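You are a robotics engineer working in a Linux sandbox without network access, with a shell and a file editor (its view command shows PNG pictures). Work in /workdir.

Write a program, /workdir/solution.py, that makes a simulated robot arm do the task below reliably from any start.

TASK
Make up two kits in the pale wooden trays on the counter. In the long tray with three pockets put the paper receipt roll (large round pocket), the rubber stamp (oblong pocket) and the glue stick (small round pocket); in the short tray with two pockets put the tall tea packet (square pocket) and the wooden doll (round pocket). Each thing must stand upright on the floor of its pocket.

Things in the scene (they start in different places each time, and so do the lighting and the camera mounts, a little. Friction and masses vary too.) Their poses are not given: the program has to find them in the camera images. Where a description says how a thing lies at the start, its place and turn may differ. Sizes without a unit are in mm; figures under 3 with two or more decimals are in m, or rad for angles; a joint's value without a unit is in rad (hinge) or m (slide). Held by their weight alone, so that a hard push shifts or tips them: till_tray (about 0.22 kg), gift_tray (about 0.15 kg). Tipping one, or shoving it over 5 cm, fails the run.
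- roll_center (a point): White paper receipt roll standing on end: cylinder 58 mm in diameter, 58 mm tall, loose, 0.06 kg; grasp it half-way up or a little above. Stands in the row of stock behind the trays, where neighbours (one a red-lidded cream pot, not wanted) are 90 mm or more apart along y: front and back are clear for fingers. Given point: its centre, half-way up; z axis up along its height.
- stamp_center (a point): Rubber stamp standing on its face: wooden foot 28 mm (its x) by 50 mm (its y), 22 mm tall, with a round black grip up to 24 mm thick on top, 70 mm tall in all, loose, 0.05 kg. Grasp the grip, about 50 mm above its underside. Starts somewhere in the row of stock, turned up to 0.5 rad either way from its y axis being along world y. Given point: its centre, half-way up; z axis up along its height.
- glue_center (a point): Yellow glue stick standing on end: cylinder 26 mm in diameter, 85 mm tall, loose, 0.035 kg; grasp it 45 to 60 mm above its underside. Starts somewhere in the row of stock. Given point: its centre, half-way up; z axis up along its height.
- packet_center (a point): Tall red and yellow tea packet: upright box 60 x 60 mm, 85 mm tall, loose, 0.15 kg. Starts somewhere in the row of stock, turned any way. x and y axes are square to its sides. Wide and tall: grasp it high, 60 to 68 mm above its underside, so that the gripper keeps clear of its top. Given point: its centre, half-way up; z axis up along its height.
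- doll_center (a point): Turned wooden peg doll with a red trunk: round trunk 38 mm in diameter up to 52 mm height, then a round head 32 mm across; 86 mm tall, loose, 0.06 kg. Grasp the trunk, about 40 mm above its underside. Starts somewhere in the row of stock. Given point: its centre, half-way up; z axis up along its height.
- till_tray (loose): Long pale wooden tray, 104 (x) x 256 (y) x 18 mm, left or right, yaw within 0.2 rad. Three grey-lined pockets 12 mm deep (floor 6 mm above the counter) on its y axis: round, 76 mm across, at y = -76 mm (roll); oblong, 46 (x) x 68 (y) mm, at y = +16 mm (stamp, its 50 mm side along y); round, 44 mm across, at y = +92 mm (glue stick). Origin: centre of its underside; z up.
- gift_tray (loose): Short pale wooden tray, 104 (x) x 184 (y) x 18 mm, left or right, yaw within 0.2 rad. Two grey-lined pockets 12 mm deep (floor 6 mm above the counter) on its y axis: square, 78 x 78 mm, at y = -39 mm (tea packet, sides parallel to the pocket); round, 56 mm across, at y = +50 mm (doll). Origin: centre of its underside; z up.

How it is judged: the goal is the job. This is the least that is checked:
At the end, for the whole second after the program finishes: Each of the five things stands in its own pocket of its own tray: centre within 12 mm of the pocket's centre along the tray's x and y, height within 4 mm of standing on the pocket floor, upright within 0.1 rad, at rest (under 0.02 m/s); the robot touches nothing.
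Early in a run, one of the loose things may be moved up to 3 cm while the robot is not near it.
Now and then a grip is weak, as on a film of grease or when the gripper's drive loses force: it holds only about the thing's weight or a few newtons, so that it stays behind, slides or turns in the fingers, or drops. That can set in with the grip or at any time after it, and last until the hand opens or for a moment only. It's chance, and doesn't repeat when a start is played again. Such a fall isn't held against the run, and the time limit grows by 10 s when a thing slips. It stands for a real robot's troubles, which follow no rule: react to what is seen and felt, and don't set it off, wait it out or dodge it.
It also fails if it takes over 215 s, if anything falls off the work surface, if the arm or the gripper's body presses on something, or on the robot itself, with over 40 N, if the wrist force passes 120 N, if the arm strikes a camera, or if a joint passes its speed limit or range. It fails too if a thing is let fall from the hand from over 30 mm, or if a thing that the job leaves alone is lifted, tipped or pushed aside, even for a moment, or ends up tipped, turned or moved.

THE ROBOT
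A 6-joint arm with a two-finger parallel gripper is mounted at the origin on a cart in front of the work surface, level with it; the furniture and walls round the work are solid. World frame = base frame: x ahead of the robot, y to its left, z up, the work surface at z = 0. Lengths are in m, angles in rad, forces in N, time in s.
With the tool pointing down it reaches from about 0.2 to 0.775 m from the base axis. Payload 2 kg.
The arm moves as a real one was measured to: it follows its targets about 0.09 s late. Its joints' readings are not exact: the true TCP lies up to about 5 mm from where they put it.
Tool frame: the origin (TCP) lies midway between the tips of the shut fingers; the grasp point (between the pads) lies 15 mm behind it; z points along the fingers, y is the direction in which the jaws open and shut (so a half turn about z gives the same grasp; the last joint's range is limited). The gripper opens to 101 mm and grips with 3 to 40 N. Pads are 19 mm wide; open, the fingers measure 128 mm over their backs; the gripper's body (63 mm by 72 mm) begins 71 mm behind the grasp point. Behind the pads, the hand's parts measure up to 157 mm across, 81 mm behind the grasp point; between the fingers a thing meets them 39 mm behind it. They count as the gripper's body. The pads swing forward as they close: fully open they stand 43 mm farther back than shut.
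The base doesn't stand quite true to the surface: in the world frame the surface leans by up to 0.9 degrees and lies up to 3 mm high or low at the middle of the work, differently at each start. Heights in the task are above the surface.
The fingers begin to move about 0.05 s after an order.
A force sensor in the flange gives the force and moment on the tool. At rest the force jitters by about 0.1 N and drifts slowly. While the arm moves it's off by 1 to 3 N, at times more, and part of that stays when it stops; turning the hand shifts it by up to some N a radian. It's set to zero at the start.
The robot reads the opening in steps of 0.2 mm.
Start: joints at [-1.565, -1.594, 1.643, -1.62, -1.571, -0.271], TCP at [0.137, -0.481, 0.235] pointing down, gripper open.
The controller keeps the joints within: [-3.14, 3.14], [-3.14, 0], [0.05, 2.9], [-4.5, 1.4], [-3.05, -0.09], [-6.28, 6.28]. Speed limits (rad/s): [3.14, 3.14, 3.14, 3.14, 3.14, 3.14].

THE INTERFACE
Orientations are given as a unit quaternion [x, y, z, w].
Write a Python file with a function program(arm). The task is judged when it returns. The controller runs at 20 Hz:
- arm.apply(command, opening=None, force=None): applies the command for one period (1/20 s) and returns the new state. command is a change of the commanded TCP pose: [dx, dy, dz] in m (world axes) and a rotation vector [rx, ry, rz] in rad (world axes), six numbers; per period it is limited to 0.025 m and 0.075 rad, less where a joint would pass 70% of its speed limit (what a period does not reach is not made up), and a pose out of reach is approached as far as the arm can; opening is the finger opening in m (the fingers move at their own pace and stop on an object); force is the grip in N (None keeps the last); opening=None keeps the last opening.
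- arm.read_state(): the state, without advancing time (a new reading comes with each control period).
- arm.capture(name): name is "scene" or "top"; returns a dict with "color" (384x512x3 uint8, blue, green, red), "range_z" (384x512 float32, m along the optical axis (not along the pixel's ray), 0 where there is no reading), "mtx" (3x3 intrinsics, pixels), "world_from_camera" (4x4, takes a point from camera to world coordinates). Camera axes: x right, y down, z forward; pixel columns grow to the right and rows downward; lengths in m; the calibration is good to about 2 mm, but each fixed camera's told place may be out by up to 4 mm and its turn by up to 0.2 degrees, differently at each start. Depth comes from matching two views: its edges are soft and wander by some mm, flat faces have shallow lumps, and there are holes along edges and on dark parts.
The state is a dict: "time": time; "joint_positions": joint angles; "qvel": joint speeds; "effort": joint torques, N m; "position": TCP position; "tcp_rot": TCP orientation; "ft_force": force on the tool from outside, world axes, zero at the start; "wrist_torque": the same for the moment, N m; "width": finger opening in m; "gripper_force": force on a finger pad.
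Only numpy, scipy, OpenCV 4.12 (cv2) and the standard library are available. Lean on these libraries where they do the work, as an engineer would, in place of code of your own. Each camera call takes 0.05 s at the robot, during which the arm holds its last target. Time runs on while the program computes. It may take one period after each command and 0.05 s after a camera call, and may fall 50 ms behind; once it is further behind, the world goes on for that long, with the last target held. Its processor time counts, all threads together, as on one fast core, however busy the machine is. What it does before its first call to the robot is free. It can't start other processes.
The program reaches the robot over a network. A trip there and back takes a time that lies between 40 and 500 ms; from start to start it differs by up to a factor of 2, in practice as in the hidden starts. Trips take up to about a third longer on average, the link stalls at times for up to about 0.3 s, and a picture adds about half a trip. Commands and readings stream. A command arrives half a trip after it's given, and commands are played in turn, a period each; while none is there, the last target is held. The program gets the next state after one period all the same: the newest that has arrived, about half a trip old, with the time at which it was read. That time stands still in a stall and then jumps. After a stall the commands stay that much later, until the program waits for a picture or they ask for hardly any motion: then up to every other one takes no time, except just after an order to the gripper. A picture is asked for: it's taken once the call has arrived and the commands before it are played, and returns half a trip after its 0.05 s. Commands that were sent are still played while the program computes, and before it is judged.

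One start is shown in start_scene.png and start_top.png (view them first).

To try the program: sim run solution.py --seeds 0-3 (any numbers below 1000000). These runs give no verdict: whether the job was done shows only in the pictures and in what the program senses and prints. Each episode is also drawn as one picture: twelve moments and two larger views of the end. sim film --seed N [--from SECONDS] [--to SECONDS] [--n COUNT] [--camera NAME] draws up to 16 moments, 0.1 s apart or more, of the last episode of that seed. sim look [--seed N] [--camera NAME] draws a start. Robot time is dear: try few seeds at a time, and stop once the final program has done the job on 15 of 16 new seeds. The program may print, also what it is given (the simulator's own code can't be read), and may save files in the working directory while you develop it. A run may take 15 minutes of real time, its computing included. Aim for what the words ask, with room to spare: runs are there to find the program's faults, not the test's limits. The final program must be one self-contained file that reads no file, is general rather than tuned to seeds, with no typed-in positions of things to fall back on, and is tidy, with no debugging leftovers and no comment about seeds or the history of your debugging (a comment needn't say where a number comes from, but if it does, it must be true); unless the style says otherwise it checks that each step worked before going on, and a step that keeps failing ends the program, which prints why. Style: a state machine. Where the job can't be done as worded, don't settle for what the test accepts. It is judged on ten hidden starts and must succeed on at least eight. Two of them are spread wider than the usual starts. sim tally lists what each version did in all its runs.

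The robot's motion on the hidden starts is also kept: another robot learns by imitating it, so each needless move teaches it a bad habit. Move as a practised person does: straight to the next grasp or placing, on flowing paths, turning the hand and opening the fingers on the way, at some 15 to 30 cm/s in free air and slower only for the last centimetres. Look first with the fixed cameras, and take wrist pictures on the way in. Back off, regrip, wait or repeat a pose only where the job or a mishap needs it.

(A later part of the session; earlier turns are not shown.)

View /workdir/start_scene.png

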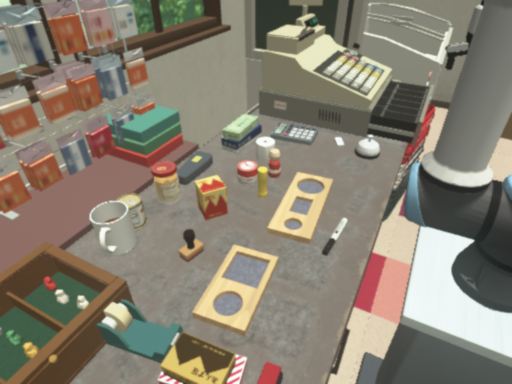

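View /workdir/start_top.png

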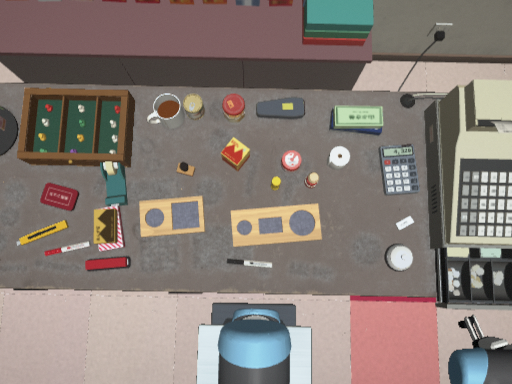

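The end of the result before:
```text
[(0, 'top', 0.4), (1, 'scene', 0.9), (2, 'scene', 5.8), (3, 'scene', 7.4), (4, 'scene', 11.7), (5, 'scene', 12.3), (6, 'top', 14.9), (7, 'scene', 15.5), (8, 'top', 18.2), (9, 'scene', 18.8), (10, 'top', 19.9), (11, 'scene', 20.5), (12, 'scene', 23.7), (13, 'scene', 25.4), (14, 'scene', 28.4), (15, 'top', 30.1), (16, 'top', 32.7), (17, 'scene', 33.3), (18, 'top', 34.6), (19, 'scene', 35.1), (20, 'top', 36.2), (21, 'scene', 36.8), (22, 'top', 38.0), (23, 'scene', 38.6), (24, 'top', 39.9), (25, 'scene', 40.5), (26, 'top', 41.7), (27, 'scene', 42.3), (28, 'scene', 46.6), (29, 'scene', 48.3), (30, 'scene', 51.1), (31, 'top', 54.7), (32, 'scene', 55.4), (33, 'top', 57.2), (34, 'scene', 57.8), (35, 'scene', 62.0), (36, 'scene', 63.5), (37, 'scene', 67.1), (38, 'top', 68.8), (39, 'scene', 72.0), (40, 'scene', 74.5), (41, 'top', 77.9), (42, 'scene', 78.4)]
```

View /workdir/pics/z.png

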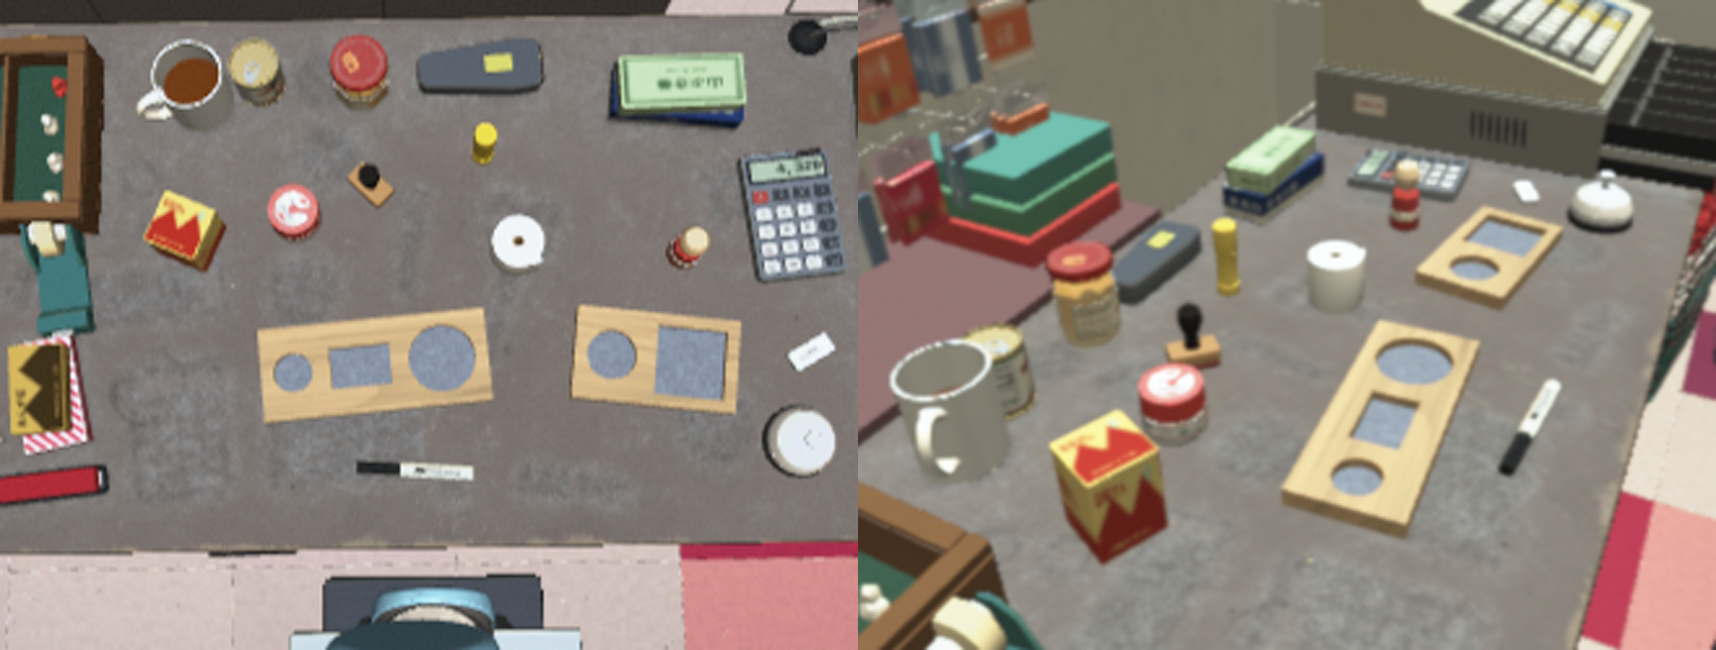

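```bash
cd /workdir; cat > grab.py <<'E'
import numpy as np, pickle, time
def program(arm):
    log=[('state',arm.read_state())]
    for n in ('top','scene'):
        p=arm.capture(n); log.append(('pic',arm.read_state(),n,p))
    f='data/s%d.pkl'%(time.time_ns()//10**6%10**8); pickle.dump(log,open(f,'wb')); print(f)
E
sim run grab.py --seeds 7-30 | grep -E "data/" | tr -d '\n'
python3 - <<'E'
from ed import *
between('c_vision.py','                (RED,','            self.paint |=','''                (RED, (warm > 2) | (warm > 1.45) & (cool > 0.7)),
                (YELLOW, (cool < np.where(warm < 1.2, 0.72, 0.56)) & (warm < 1.45) & (green > 0.4)),
                (WOOD, (cool > 0.5) & (cool < 0.86) & (warm > 1.04) & (warm < 1.6) & (green > 0.65)),
                (PALE, (cool > 0.65) & (cool < 0.97) & (warm > 0.96) & (warm < 1.2) & (green > 1.15)),
                (WHITE, (cool > 0.82) & (warm < 1.15) & (green > 1.4)),
                (GREY, (cool > 0.8) & (warm < 1.15) & (green > 0.7)),
                (BLACK, (warm < 1.35) & (green < 0.65))):
''')
sub('c_vision.py',("seen = self.depth.flat[index] > depth - 25 * MM","seen = self.depth.flat[index] > np.maximum(depth.min(-1, keepdims=True, initial=9), depth - 0.05) - 25 * MM"),
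("allowed, spread=ON_SURFACE, blockers=(), keep=3)","allowed, spread=ON_SURFACE, blockers=(), scan_views=None)"),
("< 15 * MM)] = 0","< 20 * MM)] = 0"),
("for view in views])\n    spots = spots[in_work","for view in scan_views])\n    spots = spots[in_work"),
("    shape = SHAPES[name]\n    height =","    shape, scan_views = SHAPES[name], scan_views or views\n    height ="),
("places - middle, views, keep)","places - middle, scan_views, keep=4)"),
)
between('e_world.py','        self.poses, self.lost','    def unclaimed','''        self.poses, self.lost = {}, set()
        for name in TRAYS:
            self.discover(name, [top])
        self.align(top, scene)
        for name in THINGS:
            self.discover(name, [top, scene])
        self.fixtures = self.clutter = self.map_clutter(top)
        self.seen_at = dict.fromkeys(SHAPES, -np.inf)

    def discover(self, name, views):
        fits = search(name, standing_poses(name), views, self.unclaimed, blockers=self.bodies(), scan_views=views[:1])
        found = best_of(fits)
        log("start", name, found, [f.quality for f in fits if norm((f.pose - found.pose)[:3, 3]) > .02])
        if found.quality < GOOD:
            raise Stuck(f"cannot see the {name}")
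        self.poses[name] = found.pose

''')
E
cat > t9.py <<'E'
from dv import *
import dv
from multiprocessing import Pool
def one(f):
    R={}
    def lg(*a):
        if a[0]=='start': R[a[1]]=(a[2].quality,max(a[3],default=0))
    dv.log=lg
    a=Replay(f);t=time.process_time()
    try: w=World(Robot(a))
    except Stuck as e: return f,str(e),None
    t=time.process_time()-t
    vs=[View(w.cameras[e[2]],e[3]) for e in a.pics[:2]]
    o=''
    for n in SHAPES:
        o+='%s %.2f/%.2f'%(n[:4],*R[n])
        o+=' ('+' '.join('%.2f'%fit(SHAPES[n],w.poses[n],[v],blockers=w.bodies(n),windows=(2,1.5,1)).quality if v.share_in_sight(SHAPES[n],w.poses[n],w.bodies(n))>.45 else ' -- ' for v in vs)+') '
    pl=[plan_transfer(w,n) is not None for n in THINGS]
    return f,o+'t %.2f %s'%(t,'' if all(pl) else pl),draw(a.pics[0][3],vs[0],w.bodies(),(110,90,410,290),1)
with Pool(4) as p: res=p.map(one,sorted(glob.glob('data/[rs]*.pkl')))
for f,o,_ in res: print(f[5:-4],o)
ims=[r[2] for r in res if r[2] is not None][:36]
while len(ims)%6: ims.append(ims[0]*0)
cv2.imwrite('pics/z.png',np.vstack([np.hstack(ims[i:i+6]) for i in range(0,len(ims),6)]))
E
echo; python3 t9.py
```

View /workdir/pics/z.png

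```text
    data/s27838151.pkl    data/s27840596.pkl    data/s27837694.pkl    data/s27841273.pkl    data/s27847777.pkl    data/s27848169.pkl    data/s27853700.pkl    data/s27854494.pkl    data/s27860938.pkl    data/s27860289.pkl    data/s27868187.pkl    data/s27868033.pkl    data/s27874357.pkl    data/s27874652.pkl    data/s27880413.pkl    data/s27880903.pkl    data/s27887384.pkl    data/s27887270.pkl    data/s27894969.pkl    data/s27894714.pkl    data/s27900628.pkl    data/s27901152.pkl    data/s27908066.pkl    data/s27908710.pkl
r26572300 till 0.97/0.00 (0.97 0.81) gift 0.95/0.00 (0.95 0.83) pack 0.80/0.37 (0.80 0.87) roll 0.82/0.48 (0.85 0.75) doll 0.79/0.35 (0.77 0.74) glue 0.89/0.00 (0.82 0.91) stam 0.85/0.40 (0.92 0.77) t 1.50 
r26963079 till 0.96/0.00 (0.96 0.82) gift 0.95/0.00 (0.95 0.87) pack 0.90/0.35 (0.87 0.87) roll 0.84/0.40 (0.84 0.81) doll 0.79/0.34 (0.73 0.82) glue 0.92/0.00 (0.83 0.93) stam 0.75/0.48 (0.77 0.71) t 1.15 
r27138414 till 0.96/0.00 (0.96 0.83) gift 0.89/0.00 (0.89 0.65) pack 0.83/0.36 (0.79 0.80) roll 0.84/0.53 (0.84 0.81) doll 0.81/0.00 (0.77 0.83) glue 0.90/0.00 (0.86 0.89) stam 0.84/0.33 (0.90 0.75) t 1.27 
r27141555 till 0.97/0.00 (0.97 0.81) gift 0.93/0.00 (0.93 0.70) pack 0.84/0.33 (0.90 0.76) roll 0.85/0.34 (0.88 0.81) doll 0.79/0.35 (0.78 0.78) glue 0.87/0.00 (0.83 0.88) stam 0.73/0.00 (0.73 0.74) t 1.02 
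r27164850 till 0.96/0.00 (0.96 0.77) gift 0.92/0.00 (0.92 0.76) pack 0.89/0.41 (0.88 0.86) roll 0.79/0.54 (0.84 0.72) doll 0.83/0.71 (0.77 0.84) glue 0.89/0.70 (0.82 0.89) stam 0.77/0.38 (0.82 0.69) t 1.30 
r27703233 till 0.97/0.00 (0.97 0.82) gift 0.91/0.00 (0.91 0.66) pack 0.77/0.44 (0.79 0.76) roll 0.80/0.51 (0.83 0.74) doll 0.88/0.37 (0.79 0.90) glue 0.91/0.63 (0.83 0.91) stam 0.79/0.35 (0.85 0.74) t 1.19 
s27837694 till 0.95/0.00 (0.95 0.79) gift 0.95/0.00 (0.95 0.84) pack 0.76/0.40 (0.84 0.72) roll 0.80/0.00 (0.82 0.73) doll 0.84/0.49 (0.75 0.86) glue 0.82/0.00 (0.55 0.88) stam 0.80/0.36 (0.83 0.76) t 1.35 
s27838151 till 0.97/0.00 (0.97 0.83) gift 0.96/0.00 (0.96 0.84) pack 0.87/0.48 (0.82 0.87) roll 0.80/0.56 (0.81 0.73) doll 0.77/0.32 (0.73 0.79) glue 0.88/0.00 (0.83 0.87) stam 0.79/0.28 (0.79 0.69) t 1.13 
s27840596 till 0.96/0.00 (0.96 0.76) gift 0.96/0.00 (0.96 0.78) pack 0.80/0.46 (0.75 0.78) roll 0.81/0.38 (0.82 0.75) doll 0.84/0.37 (0.80 0.81) glue 0.87/0.00 (0.83 0.85) stam 0.80/0.43 (0.86 0.72) t 1.11 
s27841273 till 0.95/0.00 (0.95 0.81) gift 0.95/0.00 (0.95 0.86) pack 0.88/0.32 (0.83 0.88) roll 0.83/0.51 (0.78 0.81) doll 0.79/0.35 (0.77 0.76) glue 0.89/0.48 (0.76 0.89) stam 0.82/0.48 (0.83 0.77) t 1.16 
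s27847777 till 0.96/0.00 (0.96 0.78) gift 0.96/0.00 (0.96 0.84) pack 0.88/0.38 (0.85 0.83) roll 0.88/0.41 (0.85 0.86) doll 0.83/0.41 (0.81 0.84) glue 0.89/0.00 (0.75 0.91) stam 0.85/0.41 (0.85 0.81) t 0.99 
s27848169 till 0.95/0.00 (0.95 0.85) gift 0.95/0.00 (0.95 0.87) pack 0.86/0.42 (0.78 0.83) roll 0.82/0.00 (0.84 0.78) doll 0.76/0.64 (0.80 0.74) glue 0.86/0.68 (0.77 0.88) stam 0.70/0.31 (0.76 0.66) t 1.18 
s27853700 till 0.96/0.00 (0.96 0.81) gift 0.95/0.00 (0.95 0.85) pack 0.86/0.40 (0.84 0.87) roll 0.79/0.00 (0.78 0.76) doll 0.81/0.35 (0.77 0.83) glue 0.91/0.00 (0.83 0.93) stam 0.73/0.50 (0.78 0.68) t 0.97 
s27854494 till 0.95/0.00 (0.95 0.81) gift 0.92/0.00 (0.92 0.72) pack 0.87/0.32 (0.80 0.91) roll 0.82/0.48 (0.81 0.81) doll 0.76/0.34 (0.77 0.81) glue 0.92/0.00 (0.88 0.91) stam 0.79/0.39 (0.87 0.72) t 1.11 
s27860289 till 0.95/0.00 (0.95 0.87) gift 0.93/0.00 (0.93 0.79) pack 0.84/0.39 (0.80 0.81) roll 0.78/0.33 (0.79 0.74) doll 0.82/0.36 (0.82 0.83) glue 0.85/0.30 (0.77 0.88) stam 0.82/0.34 (0.88 0.78) t 1.17 
s27860938 till 0.97/0.00 (0.97 0.85) gift 0.95/0.00 (0.95 0.72) pack 0.84/0.40 (0.86 0.79) roll 0.82/0.50 (0.86 0.74) doll 0.82/0.35 (0.79 0.83) glue 0.89/0.00 (0.83 0.91) stam 0.79/0.43 (0.81 0.75) t 1.09 
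s27868033 till 0.96/0.00 (0.96 0.88) gift 0.90/0.00 (0.90 0.76) pack 0.84/0.32 (0.78 0.91) roll 0.83/0.46 (0.86 0.78) doll 0.77/0.39 (0.69 0.79) glue 0.85/0.00 (0.62 0.89) stam 0.75/0.42 (0.75 0.76) t 1.19 
s27868187 till 0.96/0.00 (0.96 0.83) gift 0.96/0.00 (0.96 0.84) pack 0.84/0.39 (0.79 0.84) roll 0.84/0.50 (0.89 0.74) doll 0.81/0.36 (0.81 0.80) glue 0.87/0.00 (0.86 0.86) stam 0.76/0.38 (0.72 0.74) t 1.10 
s27874357 till 0.96/0.00 (0.96 0.84) gift 0.96/0.00 (0.96 0.85) pack 0.84/0.37 (0.72 0.90) roll 0.83/0.55 (0.85 0.76) doll 0.80/0.32 (0.79 0.83) glue 0.91/0.00 (0.87 0.90) stam 0.85/0.34 (0.89 0.79) t 1.09 
s27874652 till 0.96/0.00 (0.96 0.85) gift 0.96/0.00 (0.96 0.82) pack 0.86/0.35 (0.85 0.85) roll 0.82/0.00 (0.84 0.76) doll 0.77/0.49 (0.76 0.81) glue 0.90/0.00 (0.80 0.87) stam 0.83/0.48 (0.89 0.83) t 1.02 
s27880413 till 0.96/0.00 (0.96 0.81) gift 0.95/0.00 (0.96 0.86) pack 0.82/0.42 (0.78 0.79) roll 0.81/0.53 (0.83 0.72) doll 0.80/0.37 (0.75 0.80) glue 0.74/0.00 (0.66 0.72) stam 0.77/0.45 (0.81 0.70) t 1.09 
s27880903 till 0.97/0.00 (0.97 0.80) gift 0.96/0.00 (0.96 0.87) pack 0.86/0.39 (0.78 0.87) roll 0.77/0.50 (0.85 0.71) doll 0.84/0.33 (0.79 0.82) glue 0.90/0.00 (0.80 0.91) stam 0.77/0.38 (0.82 0.71) t 1.02 
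s27887270 till 0.95/0.00 (0.95 0.83) gift 0.97/0.00 (0.97 0.81) pack 0.82/0.50 (0.79 0.85) roll 0.81/0.48 (0.87 0.74) doll 0.82/0.37 (0.80 0.82) glue 0.89/0.17 (0.83 0.90) stam 0.73/0.31 (0.78 0.68) t 1.23 
s27887384 till 0.97/0.00 (0.97 0.80) gift 0.94/0.00 (0.94 0.63) pack 0.89/0.36 (0.88 0.86) roll 0.84/0.54 (0.84 0.82) doll 0.87/0.36 (0.82 0.84) glue 0.90/0.00 (0.87 0.90) stam 0.76/0.44 (0.74 0.75) t 1.14 
s27894714 till 0.95/0.00 (0.95 0.78) gift 0.93/0.00 (0.93 0.80) pack 0.89/0.41 (0.91 0.84) roll 0.79/0.30 (0.77 0.75) doll 0.76/0.35 (0.73 0.80) glue 0.91/0.00 (0.83 0.92) stam 0.78/0.47 (0.77 0.79) t 1.17 
s27894969 till 0.94/0.00 (0.94 0.84) gift 0.92/0.00 (0.92 0.74) pack 0.87/0.45 (0.82 0.88) roll 0.84/0.00 (0.80 0.84) doll 0.83/0.36 (0.82 0.85) glue 0.89/0.19 (0.75 0.91) stam 0.81/0.44 (0.82 0.76) t 1.26 
s27900628 till 0.96/0.00 (0.96 0.86) gift 0.96/0.00 (0.96 0.82) pack 0.79/0.43 (0.78 0.81) roll 0.83/0.32 (0.85 0.75) doll 0.77/0.37 (0.81 0.77) glue 0.88/0.00 (0.74 0.90) stam 0.79/0.39 (0.85 0.73) t 1.12 
s27901152 till 0.93/0.00 (0.93 0.84) gift 0.94/0.00 (0.94 0.78) pack 0.83/0.40 (0.78 0.88) roll 0.87/0.00 (0.82  -- ) doll 0.73/0.33 (0.75 0.72) glue 0.89/0.00 (0.86 0.91) stam 0.72/0.00 (0.82 0.77) t 1.10 
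s27908066 till 0.96/0.00 (0.96 0.80) gift 0.97/0.00 (0.97 0.79) pack 0.86/0.37 (0.87 0.83) roll 0.83/0.41 (0.83 0.79) doll 0.81/0.33 (0.84 0.78) glue 0.87/0.00 (0.76 0.88) stam 0.83/0.35 (0.88 0.79) t 1.21 
s27908710 till 0.96/0.00 (0.96 0.83) gift 0.96/0.00 (0.96 0.89) pack 0.83/0.37 (0.85 0.81) roll 0.82/0.53 (0.87 0.76) doll 0.77/0.36 (0.67 0.77) glue 0.85/0.00 (0.75 0.89) stam 0.72/0.50 (0.71 0.74) t 1.19
```

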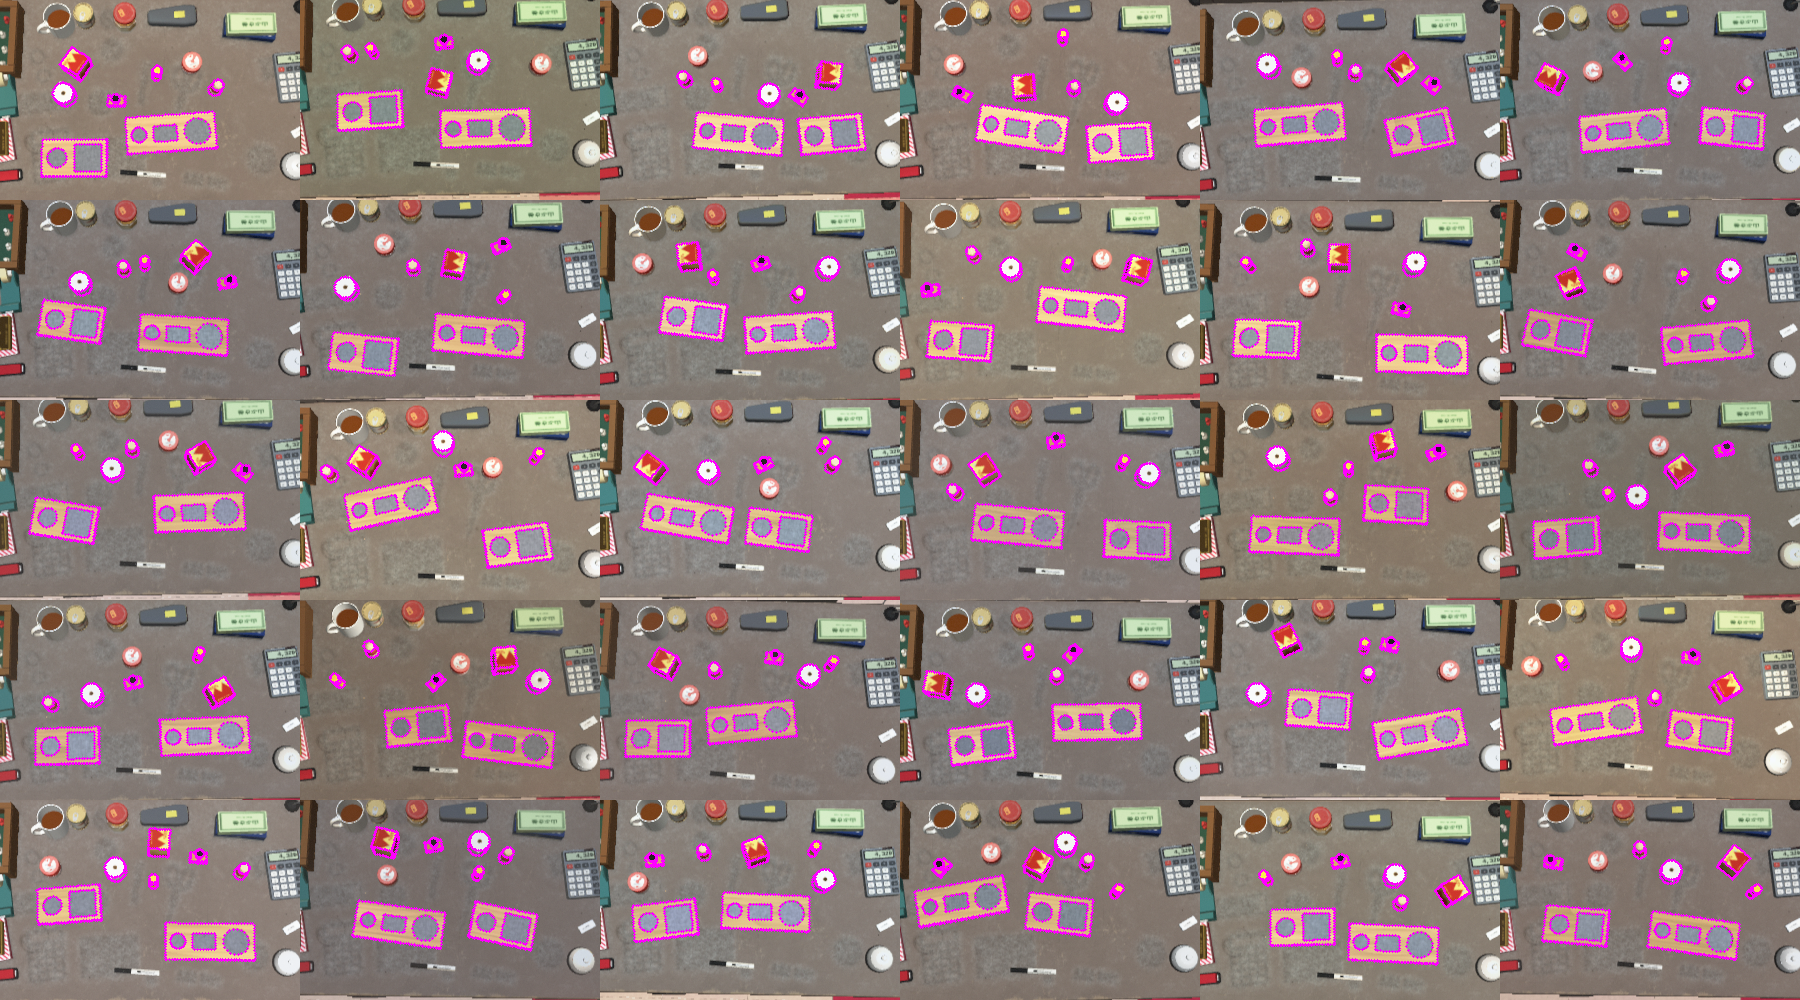

